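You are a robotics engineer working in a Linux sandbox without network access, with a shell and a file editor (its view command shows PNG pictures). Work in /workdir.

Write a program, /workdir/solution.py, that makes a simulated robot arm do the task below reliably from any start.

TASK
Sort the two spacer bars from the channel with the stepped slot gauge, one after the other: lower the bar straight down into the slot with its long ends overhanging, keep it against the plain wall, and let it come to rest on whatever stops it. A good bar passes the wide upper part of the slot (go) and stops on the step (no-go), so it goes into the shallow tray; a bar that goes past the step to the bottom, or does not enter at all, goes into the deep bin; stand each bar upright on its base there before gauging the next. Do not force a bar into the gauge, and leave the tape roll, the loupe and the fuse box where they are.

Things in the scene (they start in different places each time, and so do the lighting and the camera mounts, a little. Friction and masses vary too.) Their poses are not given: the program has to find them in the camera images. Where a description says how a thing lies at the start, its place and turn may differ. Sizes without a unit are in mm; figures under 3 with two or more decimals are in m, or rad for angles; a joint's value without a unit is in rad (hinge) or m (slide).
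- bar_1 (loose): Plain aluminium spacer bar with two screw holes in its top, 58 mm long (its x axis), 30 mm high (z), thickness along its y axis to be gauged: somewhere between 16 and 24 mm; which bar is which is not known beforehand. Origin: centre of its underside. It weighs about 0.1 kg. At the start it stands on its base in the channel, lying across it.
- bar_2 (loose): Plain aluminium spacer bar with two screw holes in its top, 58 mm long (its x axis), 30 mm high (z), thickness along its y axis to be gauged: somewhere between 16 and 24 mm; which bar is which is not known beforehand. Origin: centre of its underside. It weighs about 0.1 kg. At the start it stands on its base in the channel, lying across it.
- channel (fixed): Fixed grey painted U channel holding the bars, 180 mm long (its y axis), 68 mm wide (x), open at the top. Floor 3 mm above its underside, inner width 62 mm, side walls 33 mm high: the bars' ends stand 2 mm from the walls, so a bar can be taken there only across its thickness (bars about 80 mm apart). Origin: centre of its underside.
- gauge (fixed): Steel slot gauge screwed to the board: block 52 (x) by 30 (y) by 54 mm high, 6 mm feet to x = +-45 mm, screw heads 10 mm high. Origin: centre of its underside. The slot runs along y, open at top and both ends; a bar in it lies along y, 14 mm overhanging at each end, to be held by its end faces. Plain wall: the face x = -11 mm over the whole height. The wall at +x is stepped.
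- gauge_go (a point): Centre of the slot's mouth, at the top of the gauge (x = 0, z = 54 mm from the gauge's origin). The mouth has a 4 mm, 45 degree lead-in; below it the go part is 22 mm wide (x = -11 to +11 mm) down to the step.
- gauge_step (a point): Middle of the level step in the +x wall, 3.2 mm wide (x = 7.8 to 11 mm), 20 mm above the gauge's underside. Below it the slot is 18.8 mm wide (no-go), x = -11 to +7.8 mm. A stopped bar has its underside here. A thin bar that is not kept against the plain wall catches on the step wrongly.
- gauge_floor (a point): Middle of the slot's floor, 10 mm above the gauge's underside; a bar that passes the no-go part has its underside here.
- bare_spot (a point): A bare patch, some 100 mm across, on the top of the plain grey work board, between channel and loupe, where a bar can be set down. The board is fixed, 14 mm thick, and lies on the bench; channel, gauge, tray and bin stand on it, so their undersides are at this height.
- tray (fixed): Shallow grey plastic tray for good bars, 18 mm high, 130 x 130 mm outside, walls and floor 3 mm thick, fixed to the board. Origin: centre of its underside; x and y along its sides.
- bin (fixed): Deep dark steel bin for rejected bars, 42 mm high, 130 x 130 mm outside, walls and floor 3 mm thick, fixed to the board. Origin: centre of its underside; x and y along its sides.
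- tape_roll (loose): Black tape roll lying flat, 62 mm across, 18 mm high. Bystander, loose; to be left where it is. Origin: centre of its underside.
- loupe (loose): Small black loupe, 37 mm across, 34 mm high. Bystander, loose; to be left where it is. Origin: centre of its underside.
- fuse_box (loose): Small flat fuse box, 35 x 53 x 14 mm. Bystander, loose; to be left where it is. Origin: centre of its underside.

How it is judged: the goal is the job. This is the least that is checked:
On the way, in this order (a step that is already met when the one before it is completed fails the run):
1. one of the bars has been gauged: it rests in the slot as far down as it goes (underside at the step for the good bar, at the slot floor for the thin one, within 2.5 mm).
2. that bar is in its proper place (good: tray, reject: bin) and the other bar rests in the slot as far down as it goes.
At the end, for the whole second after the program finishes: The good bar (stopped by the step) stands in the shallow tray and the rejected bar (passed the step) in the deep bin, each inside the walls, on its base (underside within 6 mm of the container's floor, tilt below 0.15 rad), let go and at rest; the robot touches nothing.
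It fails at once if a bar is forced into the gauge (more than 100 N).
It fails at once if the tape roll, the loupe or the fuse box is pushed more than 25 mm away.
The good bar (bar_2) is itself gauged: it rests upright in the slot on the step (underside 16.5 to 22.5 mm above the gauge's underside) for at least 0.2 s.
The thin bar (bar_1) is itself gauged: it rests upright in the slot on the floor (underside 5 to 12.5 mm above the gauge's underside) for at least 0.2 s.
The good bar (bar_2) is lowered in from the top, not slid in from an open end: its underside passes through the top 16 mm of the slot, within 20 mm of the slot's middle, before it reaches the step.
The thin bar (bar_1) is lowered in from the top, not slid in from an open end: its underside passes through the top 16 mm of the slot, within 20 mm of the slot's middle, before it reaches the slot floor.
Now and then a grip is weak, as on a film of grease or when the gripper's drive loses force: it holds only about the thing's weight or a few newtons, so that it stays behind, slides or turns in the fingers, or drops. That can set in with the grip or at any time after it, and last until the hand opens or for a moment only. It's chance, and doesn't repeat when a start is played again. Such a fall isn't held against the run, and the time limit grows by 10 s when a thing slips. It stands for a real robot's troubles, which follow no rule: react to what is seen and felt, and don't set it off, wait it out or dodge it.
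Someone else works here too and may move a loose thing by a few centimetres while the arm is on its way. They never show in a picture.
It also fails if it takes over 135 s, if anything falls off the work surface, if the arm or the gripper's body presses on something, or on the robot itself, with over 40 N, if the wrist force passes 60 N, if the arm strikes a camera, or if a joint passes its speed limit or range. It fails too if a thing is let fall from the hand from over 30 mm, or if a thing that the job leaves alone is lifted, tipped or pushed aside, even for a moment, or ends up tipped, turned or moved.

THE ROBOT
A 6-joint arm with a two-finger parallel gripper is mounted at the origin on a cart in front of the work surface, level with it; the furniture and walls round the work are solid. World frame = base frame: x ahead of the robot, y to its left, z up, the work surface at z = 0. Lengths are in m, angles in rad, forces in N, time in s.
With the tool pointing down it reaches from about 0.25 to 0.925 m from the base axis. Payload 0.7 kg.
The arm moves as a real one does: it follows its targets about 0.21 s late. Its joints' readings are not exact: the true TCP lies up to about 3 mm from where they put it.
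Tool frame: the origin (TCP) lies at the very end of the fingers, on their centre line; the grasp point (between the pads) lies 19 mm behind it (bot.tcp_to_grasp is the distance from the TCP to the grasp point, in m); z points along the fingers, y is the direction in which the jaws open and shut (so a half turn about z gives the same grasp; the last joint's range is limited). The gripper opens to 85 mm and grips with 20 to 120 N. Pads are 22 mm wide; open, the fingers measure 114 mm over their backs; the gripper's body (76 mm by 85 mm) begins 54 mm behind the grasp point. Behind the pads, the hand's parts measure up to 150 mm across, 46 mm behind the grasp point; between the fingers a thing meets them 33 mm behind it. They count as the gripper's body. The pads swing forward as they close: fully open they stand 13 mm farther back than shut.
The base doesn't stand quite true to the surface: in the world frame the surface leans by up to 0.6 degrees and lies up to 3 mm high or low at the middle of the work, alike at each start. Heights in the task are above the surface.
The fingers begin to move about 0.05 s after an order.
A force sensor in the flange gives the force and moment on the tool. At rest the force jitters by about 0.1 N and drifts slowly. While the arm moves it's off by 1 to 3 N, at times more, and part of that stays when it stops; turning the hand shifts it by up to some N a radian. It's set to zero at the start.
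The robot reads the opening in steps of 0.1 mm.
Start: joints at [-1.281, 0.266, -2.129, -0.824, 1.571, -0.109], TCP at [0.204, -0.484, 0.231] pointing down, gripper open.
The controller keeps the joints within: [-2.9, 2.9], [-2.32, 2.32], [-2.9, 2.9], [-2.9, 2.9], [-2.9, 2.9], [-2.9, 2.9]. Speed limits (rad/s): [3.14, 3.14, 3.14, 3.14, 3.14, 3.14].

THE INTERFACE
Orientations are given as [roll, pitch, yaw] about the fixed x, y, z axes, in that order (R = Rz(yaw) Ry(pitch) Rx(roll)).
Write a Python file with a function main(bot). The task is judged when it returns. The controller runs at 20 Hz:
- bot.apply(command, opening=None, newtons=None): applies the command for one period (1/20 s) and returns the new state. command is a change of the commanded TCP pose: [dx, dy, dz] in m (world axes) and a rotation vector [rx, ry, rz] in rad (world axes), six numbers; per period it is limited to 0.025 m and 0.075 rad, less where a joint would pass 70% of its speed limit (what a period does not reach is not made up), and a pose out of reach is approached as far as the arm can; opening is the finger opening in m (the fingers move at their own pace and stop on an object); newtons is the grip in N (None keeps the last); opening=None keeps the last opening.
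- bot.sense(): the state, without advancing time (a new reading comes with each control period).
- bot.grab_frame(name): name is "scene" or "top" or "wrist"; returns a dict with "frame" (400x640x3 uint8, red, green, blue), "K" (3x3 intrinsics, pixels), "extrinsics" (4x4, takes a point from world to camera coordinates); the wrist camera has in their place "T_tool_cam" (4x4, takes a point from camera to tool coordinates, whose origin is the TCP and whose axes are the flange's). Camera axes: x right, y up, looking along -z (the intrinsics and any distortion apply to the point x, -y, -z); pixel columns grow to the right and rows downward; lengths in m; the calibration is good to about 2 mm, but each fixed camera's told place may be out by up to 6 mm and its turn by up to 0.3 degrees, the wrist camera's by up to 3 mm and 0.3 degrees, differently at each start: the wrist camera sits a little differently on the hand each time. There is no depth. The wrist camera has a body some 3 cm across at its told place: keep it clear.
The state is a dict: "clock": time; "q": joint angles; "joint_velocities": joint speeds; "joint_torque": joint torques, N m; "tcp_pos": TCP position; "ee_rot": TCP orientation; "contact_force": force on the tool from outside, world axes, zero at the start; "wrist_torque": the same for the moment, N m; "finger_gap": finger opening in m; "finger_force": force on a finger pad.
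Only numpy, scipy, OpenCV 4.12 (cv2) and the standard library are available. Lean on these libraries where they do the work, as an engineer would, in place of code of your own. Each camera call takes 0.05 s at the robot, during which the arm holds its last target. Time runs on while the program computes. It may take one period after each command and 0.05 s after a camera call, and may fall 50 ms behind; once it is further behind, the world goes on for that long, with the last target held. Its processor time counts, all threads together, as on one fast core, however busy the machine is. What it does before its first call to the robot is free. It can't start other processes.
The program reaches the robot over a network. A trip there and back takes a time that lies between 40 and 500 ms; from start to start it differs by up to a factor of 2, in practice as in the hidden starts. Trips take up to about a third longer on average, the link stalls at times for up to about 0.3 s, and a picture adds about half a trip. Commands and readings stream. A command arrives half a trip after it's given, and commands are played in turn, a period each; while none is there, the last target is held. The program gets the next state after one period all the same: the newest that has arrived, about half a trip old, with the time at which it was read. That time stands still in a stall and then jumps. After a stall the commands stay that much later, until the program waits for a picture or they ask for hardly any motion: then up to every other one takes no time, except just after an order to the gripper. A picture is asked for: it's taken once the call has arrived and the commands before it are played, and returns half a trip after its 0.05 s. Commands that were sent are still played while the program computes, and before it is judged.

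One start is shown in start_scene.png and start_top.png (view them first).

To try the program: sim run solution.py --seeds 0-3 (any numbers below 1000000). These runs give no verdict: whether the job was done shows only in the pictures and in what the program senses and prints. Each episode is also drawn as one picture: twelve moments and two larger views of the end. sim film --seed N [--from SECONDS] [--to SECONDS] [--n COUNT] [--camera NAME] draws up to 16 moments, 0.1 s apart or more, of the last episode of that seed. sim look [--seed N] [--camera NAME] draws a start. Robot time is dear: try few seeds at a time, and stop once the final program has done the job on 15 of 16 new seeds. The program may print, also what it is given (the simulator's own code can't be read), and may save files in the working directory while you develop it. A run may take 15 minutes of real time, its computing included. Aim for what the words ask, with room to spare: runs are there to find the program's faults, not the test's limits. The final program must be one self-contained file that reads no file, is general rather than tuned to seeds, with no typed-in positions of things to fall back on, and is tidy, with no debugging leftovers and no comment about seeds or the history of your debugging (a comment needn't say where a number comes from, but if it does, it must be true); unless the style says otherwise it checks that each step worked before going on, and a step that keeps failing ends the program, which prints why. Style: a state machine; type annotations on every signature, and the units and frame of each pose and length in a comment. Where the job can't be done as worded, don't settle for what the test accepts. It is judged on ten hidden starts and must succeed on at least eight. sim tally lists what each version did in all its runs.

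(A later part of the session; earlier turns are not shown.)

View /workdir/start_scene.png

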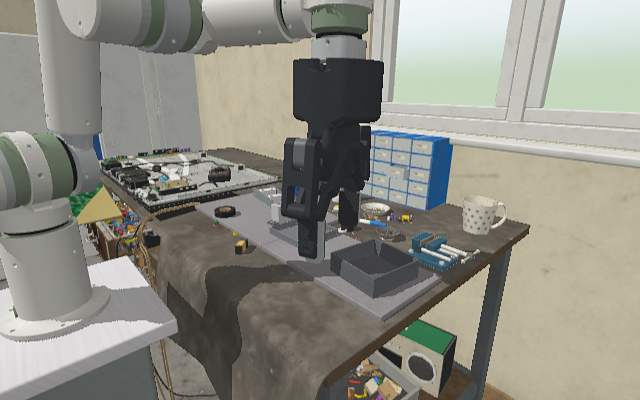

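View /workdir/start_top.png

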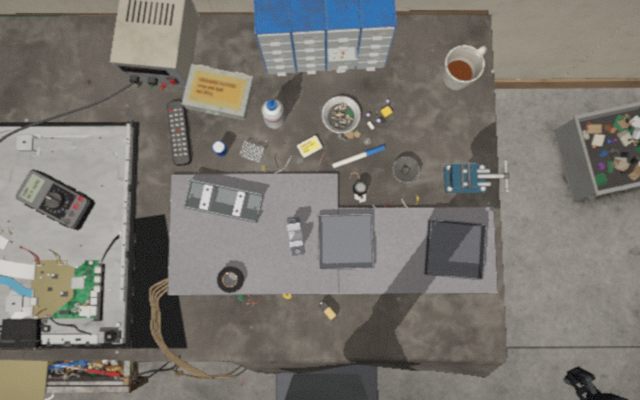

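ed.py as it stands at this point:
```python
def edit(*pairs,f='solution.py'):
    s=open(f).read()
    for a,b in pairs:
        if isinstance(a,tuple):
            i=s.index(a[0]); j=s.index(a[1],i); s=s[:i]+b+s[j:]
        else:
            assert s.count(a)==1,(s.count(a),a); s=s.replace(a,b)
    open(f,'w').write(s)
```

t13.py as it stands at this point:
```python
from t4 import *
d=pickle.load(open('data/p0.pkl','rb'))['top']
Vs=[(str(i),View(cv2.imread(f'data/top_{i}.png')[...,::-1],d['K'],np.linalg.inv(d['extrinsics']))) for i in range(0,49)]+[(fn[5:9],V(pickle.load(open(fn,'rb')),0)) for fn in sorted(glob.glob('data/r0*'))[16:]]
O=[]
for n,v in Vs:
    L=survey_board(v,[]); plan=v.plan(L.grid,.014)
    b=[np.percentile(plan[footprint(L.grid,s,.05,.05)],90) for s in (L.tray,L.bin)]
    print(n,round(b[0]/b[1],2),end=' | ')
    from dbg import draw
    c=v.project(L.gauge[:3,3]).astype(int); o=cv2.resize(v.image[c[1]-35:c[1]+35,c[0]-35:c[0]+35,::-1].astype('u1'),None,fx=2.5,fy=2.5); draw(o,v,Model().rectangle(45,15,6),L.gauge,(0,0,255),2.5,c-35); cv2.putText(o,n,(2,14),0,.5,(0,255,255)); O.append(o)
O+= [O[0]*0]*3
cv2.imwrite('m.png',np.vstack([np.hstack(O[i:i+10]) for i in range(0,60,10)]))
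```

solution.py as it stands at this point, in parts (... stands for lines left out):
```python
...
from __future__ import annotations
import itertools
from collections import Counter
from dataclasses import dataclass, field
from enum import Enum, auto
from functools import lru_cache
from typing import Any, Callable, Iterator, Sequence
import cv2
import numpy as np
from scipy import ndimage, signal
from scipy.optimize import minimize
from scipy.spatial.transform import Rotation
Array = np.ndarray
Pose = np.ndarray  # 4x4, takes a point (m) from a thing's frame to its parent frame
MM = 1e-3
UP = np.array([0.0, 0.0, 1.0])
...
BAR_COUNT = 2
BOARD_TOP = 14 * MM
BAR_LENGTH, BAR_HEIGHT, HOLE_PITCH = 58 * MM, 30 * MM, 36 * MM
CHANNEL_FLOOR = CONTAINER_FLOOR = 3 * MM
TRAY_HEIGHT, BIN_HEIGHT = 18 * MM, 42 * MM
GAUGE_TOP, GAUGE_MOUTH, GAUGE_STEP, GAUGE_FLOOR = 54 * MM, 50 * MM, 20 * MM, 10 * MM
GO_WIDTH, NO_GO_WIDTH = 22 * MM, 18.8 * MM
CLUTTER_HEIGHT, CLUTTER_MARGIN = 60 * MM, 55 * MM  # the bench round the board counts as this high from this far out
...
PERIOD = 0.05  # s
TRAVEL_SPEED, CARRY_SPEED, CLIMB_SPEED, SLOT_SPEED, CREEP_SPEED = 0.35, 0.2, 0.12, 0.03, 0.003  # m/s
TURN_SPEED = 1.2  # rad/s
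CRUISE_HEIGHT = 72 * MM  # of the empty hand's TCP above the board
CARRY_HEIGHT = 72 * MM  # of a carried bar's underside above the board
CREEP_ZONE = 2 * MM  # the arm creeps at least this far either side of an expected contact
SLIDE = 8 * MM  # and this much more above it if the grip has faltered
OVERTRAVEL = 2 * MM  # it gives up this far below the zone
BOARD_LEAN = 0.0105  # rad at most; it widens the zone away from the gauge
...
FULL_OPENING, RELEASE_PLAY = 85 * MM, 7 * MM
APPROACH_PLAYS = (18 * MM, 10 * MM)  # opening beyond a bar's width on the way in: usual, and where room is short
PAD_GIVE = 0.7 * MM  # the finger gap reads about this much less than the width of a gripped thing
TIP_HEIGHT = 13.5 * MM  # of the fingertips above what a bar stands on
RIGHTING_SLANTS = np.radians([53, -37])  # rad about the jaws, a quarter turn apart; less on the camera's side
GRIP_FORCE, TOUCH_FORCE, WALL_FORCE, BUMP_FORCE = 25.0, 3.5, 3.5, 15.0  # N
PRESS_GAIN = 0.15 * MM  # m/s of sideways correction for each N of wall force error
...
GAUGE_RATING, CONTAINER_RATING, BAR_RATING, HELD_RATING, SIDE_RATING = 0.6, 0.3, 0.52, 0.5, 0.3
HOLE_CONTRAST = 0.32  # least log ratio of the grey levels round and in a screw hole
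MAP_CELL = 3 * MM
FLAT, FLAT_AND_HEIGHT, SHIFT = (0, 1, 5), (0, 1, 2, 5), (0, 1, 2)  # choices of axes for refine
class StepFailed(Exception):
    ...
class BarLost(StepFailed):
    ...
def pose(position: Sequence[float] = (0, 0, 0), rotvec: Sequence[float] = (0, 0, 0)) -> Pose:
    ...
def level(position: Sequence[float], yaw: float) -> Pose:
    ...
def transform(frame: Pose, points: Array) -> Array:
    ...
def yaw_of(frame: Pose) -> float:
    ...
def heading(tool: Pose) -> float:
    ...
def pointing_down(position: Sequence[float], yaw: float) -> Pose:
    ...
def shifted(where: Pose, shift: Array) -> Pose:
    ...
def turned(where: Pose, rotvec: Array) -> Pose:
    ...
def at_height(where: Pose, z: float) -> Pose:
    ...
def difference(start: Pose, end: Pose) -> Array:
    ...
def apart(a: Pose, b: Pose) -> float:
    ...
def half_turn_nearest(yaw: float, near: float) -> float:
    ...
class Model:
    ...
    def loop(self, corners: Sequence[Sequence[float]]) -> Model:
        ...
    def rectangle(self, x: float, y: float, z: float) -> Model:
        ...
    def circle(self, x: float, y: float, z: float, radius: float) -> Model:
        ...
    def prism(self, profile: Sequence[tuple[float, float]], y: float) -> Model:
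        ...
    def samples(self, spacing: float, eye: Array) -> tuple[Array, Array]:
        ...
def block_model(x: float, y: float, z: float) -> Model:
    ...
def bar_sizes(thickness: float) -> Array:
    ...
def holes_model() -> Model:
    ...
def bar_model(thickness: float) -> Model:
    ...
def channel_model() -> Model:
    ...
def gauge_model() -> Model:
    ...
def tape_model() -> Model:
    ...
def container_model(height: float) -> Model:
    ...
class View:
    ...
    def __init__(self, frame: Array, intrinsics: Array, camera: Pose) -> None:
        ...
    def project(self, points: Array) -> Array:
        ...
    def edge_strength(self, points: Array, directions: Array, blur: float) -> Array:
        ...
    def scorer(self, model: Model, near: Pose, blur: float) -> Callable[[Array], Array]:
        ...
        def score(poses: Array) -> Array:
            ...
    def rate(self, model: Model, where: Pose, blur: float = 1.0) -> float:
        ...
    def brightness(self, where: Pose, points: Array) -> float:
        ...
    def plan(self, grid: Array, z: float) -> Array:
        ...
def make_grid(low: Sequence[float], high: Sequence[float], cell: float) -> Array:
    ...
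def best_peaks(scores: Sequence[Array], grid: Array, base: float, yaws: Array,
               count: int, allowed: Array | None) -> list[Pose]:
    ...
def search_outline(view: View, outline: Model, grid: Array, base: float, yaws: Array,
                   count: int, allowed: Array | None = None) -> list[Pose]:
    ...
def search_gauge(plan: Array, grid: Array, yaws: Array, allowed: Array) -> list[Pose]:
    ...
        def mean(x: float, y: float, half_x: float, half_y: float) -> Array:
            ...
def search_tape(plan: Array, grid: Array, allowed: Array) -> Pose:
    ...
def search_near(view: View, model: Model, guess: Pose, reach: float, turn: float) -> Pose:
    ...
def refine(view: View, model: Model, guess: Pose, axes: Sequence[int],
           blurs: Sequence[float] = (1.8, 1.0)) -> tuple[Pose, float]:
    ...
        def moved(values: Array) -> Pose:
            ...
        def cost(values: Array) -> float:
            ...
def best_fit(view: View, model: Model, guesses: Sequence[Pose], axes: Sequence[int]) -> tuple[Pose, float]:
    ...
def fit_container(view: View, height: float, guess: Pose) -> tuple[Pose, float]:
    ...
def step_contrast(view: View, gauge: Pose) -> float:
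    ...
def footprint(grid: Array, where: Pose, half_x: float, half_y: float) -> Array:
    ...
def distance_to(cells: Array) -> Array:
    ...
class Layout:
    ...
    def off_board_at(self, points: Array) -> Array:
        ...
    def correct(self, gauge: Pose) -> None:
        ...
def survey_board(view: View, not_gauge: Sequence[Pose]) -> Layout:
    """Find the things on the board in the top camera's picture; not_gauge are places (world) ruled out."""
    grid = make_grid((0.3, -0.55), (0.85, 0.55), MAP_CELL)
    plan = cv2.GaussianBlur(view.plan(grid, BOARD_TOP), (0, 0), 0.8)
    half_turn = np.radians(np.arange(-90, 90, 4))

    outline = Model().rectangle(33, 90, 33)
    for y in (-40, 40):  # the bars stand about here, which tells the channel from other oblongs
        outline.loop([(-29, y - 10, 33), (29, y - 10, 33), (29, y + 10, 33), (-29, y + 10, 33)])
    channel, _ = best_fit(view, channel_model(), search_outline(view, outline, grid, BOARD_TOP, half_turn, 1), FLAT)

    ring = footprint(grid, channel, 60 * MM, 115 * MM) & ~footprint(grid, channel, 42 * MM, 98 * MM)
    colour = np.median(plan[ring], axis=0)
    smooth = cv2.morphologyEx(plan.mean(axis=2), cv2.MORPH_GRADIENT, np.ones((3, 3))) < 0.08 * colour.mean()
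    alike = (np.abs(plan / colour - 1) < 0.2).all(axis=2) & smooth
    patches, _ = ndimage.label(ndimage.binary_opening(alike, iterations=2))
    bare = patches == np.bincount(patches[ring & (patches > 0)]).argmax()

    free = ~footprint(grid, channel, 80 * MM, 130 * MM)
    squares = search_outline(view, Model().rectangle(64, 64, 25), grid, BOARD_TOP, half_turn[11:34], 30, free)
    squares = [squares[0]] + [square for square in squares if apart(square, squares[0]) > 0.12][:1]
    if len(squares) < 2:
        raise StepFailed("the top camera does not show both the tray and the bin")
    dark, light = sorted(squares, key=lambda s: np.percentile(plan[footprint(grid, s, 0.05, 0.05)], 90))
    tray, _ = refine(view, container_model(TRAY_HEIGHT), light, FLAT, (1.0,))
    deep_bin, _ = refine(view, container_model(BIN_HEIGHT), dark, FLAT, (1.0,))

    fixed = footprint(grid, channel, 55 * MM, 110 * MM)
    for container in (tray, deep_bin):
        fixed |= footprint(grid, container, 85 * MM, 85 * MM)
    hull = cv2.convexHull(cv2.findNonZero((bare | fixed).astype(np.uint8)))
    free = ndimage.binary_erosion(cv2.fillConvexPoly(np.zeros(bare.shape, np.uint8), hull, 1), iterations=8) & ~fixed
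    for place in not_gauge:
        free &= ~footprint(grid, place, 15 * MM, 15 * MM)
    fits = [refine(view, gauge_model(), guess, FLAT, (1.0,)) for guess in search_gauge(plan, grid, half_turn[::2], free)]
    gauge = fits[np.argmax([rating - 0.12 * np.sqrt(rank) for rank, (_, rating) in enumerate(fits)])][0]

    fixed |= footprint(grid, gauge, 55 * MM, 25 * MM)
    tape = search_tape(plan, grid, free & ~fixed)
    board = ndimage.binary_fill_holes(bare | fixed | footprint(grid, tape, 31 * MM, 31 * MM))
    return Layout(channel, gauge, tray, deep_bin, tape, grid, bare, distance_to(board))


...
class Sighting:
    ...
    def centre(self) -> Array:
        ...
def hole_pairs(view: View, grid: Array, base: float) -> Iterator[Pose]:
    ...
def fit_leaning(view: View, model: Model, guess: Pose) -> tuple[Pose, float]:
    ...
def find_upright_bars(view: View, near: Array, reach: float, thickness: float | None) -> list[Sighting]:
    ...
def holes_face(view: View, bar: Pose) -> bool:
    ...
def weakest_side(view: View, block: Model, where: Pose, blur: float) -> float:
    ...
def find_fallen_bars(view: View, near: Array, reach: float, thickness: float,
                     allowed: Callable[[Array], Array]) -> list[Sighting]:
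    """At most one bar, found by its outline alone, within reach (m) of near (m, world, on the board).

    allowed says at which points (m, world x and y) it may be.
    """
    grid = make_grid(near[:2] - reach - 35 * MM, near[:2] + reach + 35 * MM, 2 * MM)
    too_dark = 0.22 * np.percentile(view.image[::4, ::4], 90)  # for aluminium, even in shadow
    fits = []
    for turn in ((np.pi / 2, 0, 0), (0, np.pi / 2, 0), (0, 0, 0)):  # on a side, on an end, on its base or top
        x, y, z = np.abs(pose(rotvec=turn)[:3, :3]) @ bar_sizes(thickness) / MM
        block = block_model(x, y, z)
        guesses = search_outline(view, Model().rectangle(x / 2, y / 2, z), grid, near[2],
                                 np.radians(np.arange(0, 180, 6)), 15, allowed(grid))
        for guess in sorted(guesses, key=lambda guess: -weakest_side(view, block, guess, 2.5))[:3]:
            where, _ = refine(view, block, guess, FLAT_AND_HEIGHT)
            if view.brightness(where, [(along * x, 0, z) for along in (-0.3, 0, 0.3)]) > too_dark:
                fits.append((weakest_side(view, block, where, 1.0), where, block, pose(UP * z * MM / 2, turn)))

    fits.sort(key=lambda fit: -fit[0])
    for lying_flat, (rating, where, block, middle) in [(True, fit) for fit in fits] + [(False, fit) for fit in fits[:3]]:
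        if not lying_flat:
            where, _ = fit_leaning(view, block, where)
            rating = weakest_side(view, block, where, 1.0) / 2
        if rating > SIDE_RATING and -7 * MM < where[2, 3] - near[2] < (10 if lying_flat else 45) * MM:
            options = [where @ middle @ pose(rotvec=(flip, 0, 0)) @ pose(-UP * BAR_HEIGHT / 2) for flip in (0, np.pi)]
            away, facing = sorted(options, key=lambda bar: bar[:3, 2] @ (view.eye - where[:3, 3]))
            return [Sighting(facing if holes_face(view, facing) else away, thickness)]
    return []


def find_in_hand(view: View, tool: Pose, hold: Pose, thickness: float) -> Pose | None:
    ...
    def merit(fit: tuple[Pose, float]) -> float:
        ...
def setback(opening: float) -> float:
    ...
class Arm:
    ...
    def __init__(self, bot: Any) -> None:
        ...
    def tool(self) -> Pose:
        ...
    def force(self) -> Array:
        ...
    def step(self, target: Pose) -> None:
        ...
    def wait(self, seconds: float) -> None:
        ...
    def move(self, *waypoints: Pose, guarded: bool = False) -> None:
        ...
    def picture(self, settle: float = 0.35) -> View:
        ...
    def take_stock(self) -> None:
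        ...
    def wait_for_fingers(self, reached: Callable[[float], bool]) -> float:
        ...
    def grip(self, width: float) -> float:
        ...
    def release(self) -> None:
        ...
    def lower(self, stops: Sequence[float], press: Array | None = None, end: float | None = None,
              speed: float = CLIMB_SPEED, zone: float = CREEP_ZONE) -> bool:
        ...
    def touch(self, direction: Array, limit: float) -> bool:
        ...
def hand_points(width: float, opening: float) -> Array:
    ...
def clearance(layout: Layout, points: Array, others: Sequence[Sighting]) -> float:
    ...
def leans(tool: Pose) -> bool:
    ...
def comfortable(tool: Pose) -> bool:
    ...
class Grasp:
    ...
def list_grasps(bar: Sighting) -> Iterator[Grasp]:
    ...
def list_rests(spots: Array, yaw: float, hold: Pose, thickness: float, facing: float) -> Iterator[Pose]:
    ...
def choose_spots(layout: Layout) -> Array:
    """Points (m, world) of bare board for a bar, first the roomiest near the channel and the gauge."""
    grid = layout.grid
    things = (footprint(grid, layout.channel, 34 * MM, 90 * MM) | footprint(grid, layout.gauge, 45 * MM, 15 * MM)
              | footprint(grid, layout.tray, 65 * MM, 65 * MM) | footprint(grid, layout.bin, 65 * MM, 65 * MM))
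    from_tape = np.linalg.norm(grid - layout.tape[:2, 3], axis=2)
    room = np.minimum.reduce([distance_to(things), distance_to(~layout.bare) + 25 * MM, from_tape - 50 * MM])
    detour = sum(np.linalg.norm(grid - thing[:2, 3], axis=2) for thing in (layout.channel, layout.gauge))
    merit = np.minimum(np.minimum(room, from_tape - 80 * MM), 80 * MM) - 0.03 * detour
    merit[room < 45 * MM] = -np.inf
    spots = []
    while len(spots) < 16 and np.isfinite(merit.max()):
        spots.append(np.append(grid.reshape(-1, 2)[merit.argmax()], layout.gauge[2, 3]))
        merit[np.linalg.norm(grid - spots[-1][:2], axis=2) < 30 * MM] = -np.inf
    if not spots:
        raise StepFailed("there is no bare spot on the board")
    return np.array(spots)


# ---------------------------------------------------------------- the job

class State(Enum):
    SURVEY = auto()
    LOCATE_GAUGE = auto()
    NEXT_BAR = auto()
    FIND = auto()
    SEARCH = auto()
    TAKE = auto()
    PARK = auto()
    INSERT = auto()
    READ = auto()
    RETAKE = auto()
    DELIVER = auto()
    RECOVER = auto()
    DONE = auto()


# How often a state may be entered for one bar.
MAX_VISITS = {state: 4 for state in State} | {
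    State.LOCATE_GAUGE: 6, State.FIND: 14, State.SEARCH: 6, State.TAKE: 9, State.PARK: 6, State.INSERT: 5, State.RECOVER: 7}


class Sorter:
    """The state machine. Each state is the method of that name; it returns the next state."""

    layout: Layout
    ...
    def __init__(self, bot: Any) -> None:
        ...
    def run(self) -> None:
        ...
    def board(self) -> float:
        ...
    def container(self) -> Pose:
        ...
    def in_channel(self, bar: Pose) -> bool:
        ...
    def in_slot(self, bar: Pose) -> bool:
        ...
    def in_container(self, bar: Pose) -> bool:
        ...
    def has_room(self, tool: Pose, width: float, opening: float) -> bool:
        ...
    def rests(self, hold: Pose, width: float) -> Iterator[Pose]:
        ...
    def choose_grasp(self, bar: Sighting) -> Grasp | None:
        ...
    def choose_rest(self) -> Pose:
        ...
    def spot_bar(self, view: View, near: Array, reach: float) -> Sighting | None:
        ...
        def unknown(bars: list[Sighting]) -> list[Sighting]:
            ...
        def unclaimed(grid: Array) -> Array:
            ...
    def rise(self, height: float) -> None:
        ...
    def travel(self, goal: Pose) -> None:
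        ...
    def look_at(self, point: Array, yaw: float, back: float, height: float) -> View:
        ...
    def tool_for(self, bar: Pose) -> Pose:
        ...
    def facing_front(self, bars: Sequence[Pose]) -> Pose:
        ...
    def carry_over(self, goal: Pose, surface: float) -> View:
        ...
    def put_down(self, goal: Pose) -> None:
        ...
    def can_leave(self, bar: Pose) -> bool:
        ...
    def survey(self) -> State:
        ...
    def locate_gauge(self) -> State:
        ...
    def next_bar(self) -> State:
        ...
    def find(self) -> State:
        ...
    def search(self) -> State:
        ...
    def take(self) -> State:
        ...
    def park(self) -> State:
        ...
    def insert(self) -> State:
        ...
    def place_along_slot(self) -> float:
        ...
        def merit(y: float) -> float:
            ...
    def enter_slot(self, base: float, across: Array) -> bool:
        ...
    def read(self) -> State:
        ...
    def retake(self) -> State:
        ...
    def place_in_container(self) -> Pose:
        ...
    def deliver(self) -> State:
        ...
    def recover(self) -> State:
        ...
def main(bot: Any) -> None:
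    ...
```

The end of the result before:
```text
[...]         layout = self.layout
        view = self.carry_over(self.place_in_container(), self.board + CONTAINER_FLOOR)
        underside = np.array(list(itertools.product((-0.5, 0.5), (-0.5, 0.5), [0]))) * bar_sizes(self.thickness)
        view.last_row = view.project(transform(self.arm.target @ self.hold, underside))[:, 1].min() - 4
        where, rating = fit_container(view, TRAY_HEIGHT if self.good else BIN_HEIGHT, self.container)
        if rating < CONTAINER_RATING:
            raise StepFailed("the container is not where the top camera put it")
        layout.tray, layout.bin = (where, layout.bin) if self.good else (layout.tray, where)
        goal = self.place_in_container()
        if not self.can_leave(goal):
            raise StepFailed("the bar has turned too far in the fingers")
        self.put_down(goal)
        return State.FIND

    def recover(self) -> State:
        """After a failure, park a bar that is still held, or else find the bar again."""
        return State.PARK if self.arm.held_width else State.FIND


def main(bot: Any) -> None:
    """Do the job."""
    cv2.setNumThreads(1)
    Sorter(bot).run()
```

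```bash
cd /workdir && cat > e1.py <<'E'
from ed import edit
edit((('''    for place in not_gauge:
        free &=''','''    board = ndimage.binary_fill_holes'''),'''    tape = search_tape(plan, grid, free)
    free &= np.linalg.norm(grid - tape[:2, 3], axis=2) > 65 * MM
    for place in not_gauge:
        free &= ~footprint(grid, place, 20 * MM, 20 * MM)
    guesses = search_gauge(plan, grid, half_turn[::2], free)
    fits = [refine(view, gauge_model(), guess, FLAT, (1.0,)) for guess in guesses]
    gauge = fits[np.argmax([rating - 0.12 * np.sqrt(rank) for rank, (_, rating) in enumerate(fits)])][0]

    fixed |= footprint(grid, gauge, 55 * MM, 25 * MM)
'''),
('''    for lying_flat, (rating, where, block, middle) in [(True, fit) for fit in fits] + [(False, fit) for fit in fits[:3]]:
''','''    trials = [(True, fit) for fit in fits] + [(False, fit) for fit in fits[:3]]
    for lying_flat, (rating, where, block, middle) in trials:
'''),
('''    State.LOCATE_GAUGE: 6, State.FIND: 14, State.SEARCH: 6, State.TAKE: 9, State.PARK: 6, State.INSERT: 5, State.RECOVER: 7}''',
'''    State.LOCATE_GAUGE: 6, State.FIND: 14, State.SEARCH: 6, State.TAKE: 9, State.PARK: 6, State.INSERT: 5,
    State.RECOVER: 7}'''))
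E
python3 e1.py; sed -i 's|    print(n,round(b\[0\]/b\[1\],2),end=. . .)|    print(n,round(apart(L.tape,L.gauge)*1e3),end=" \| ")|' t13.py
cat >> t13.py <<'E'
O=[]
for n,v in Vs:
    L=survey_board(v,[]);c=v.project(L.tape[:3,3]).astype(int); o=cv2.resize(v.image[c[1]-25:c[1]+25,c[0]-25:c[0]+25,::-1].astype('u1'),None,fx=2,fy=2); cv2.putText(o,n,(2,14),0,.5,(0,255,255)); O.append(o)
O+= [O[0]*0]*3
cv2.imwrite('m2.png',np.vstack([np.hstack(O[i:i+10]) for i in range(0,60,10)]))
E
OMP_NUM_THREADS=1 python3 t13.py; awk 'length>120' solution.py
```

View /workdir/m.png

View /workdir/m2.png

```text
0 184 | 1 189 | 2 128 | 3 171 | 4 133 | 5 133 | 6 120 | 7 99 | 8 183 | 9 145 | 10 185 | 11 185 | 12 122 | 13 164 | 14 115 | 15 228 | 16 130 | 17 133 | 18 182 | 19 130 | 20 210 | 21 185 | 22 139 | 23 120 | 24 149 | 25 142 | 26 121 | 27 133 | 28 169 | 29 169 | 30 165 | 31 181 | 32 107 | 33 123 | 34 157 | 35 148 | 36 199 | 37 127 | 38 196 | 39 122 | 40 147 | 41 131 | 42 175 | 43 103 | 44 179 | 45 123 | 46 130 | 47 182 | 48 125 | r016 183 | r017 168 | r018 178 | r019 145 | r020 140 | r021 192 | r022 125 | r023 178 |
```

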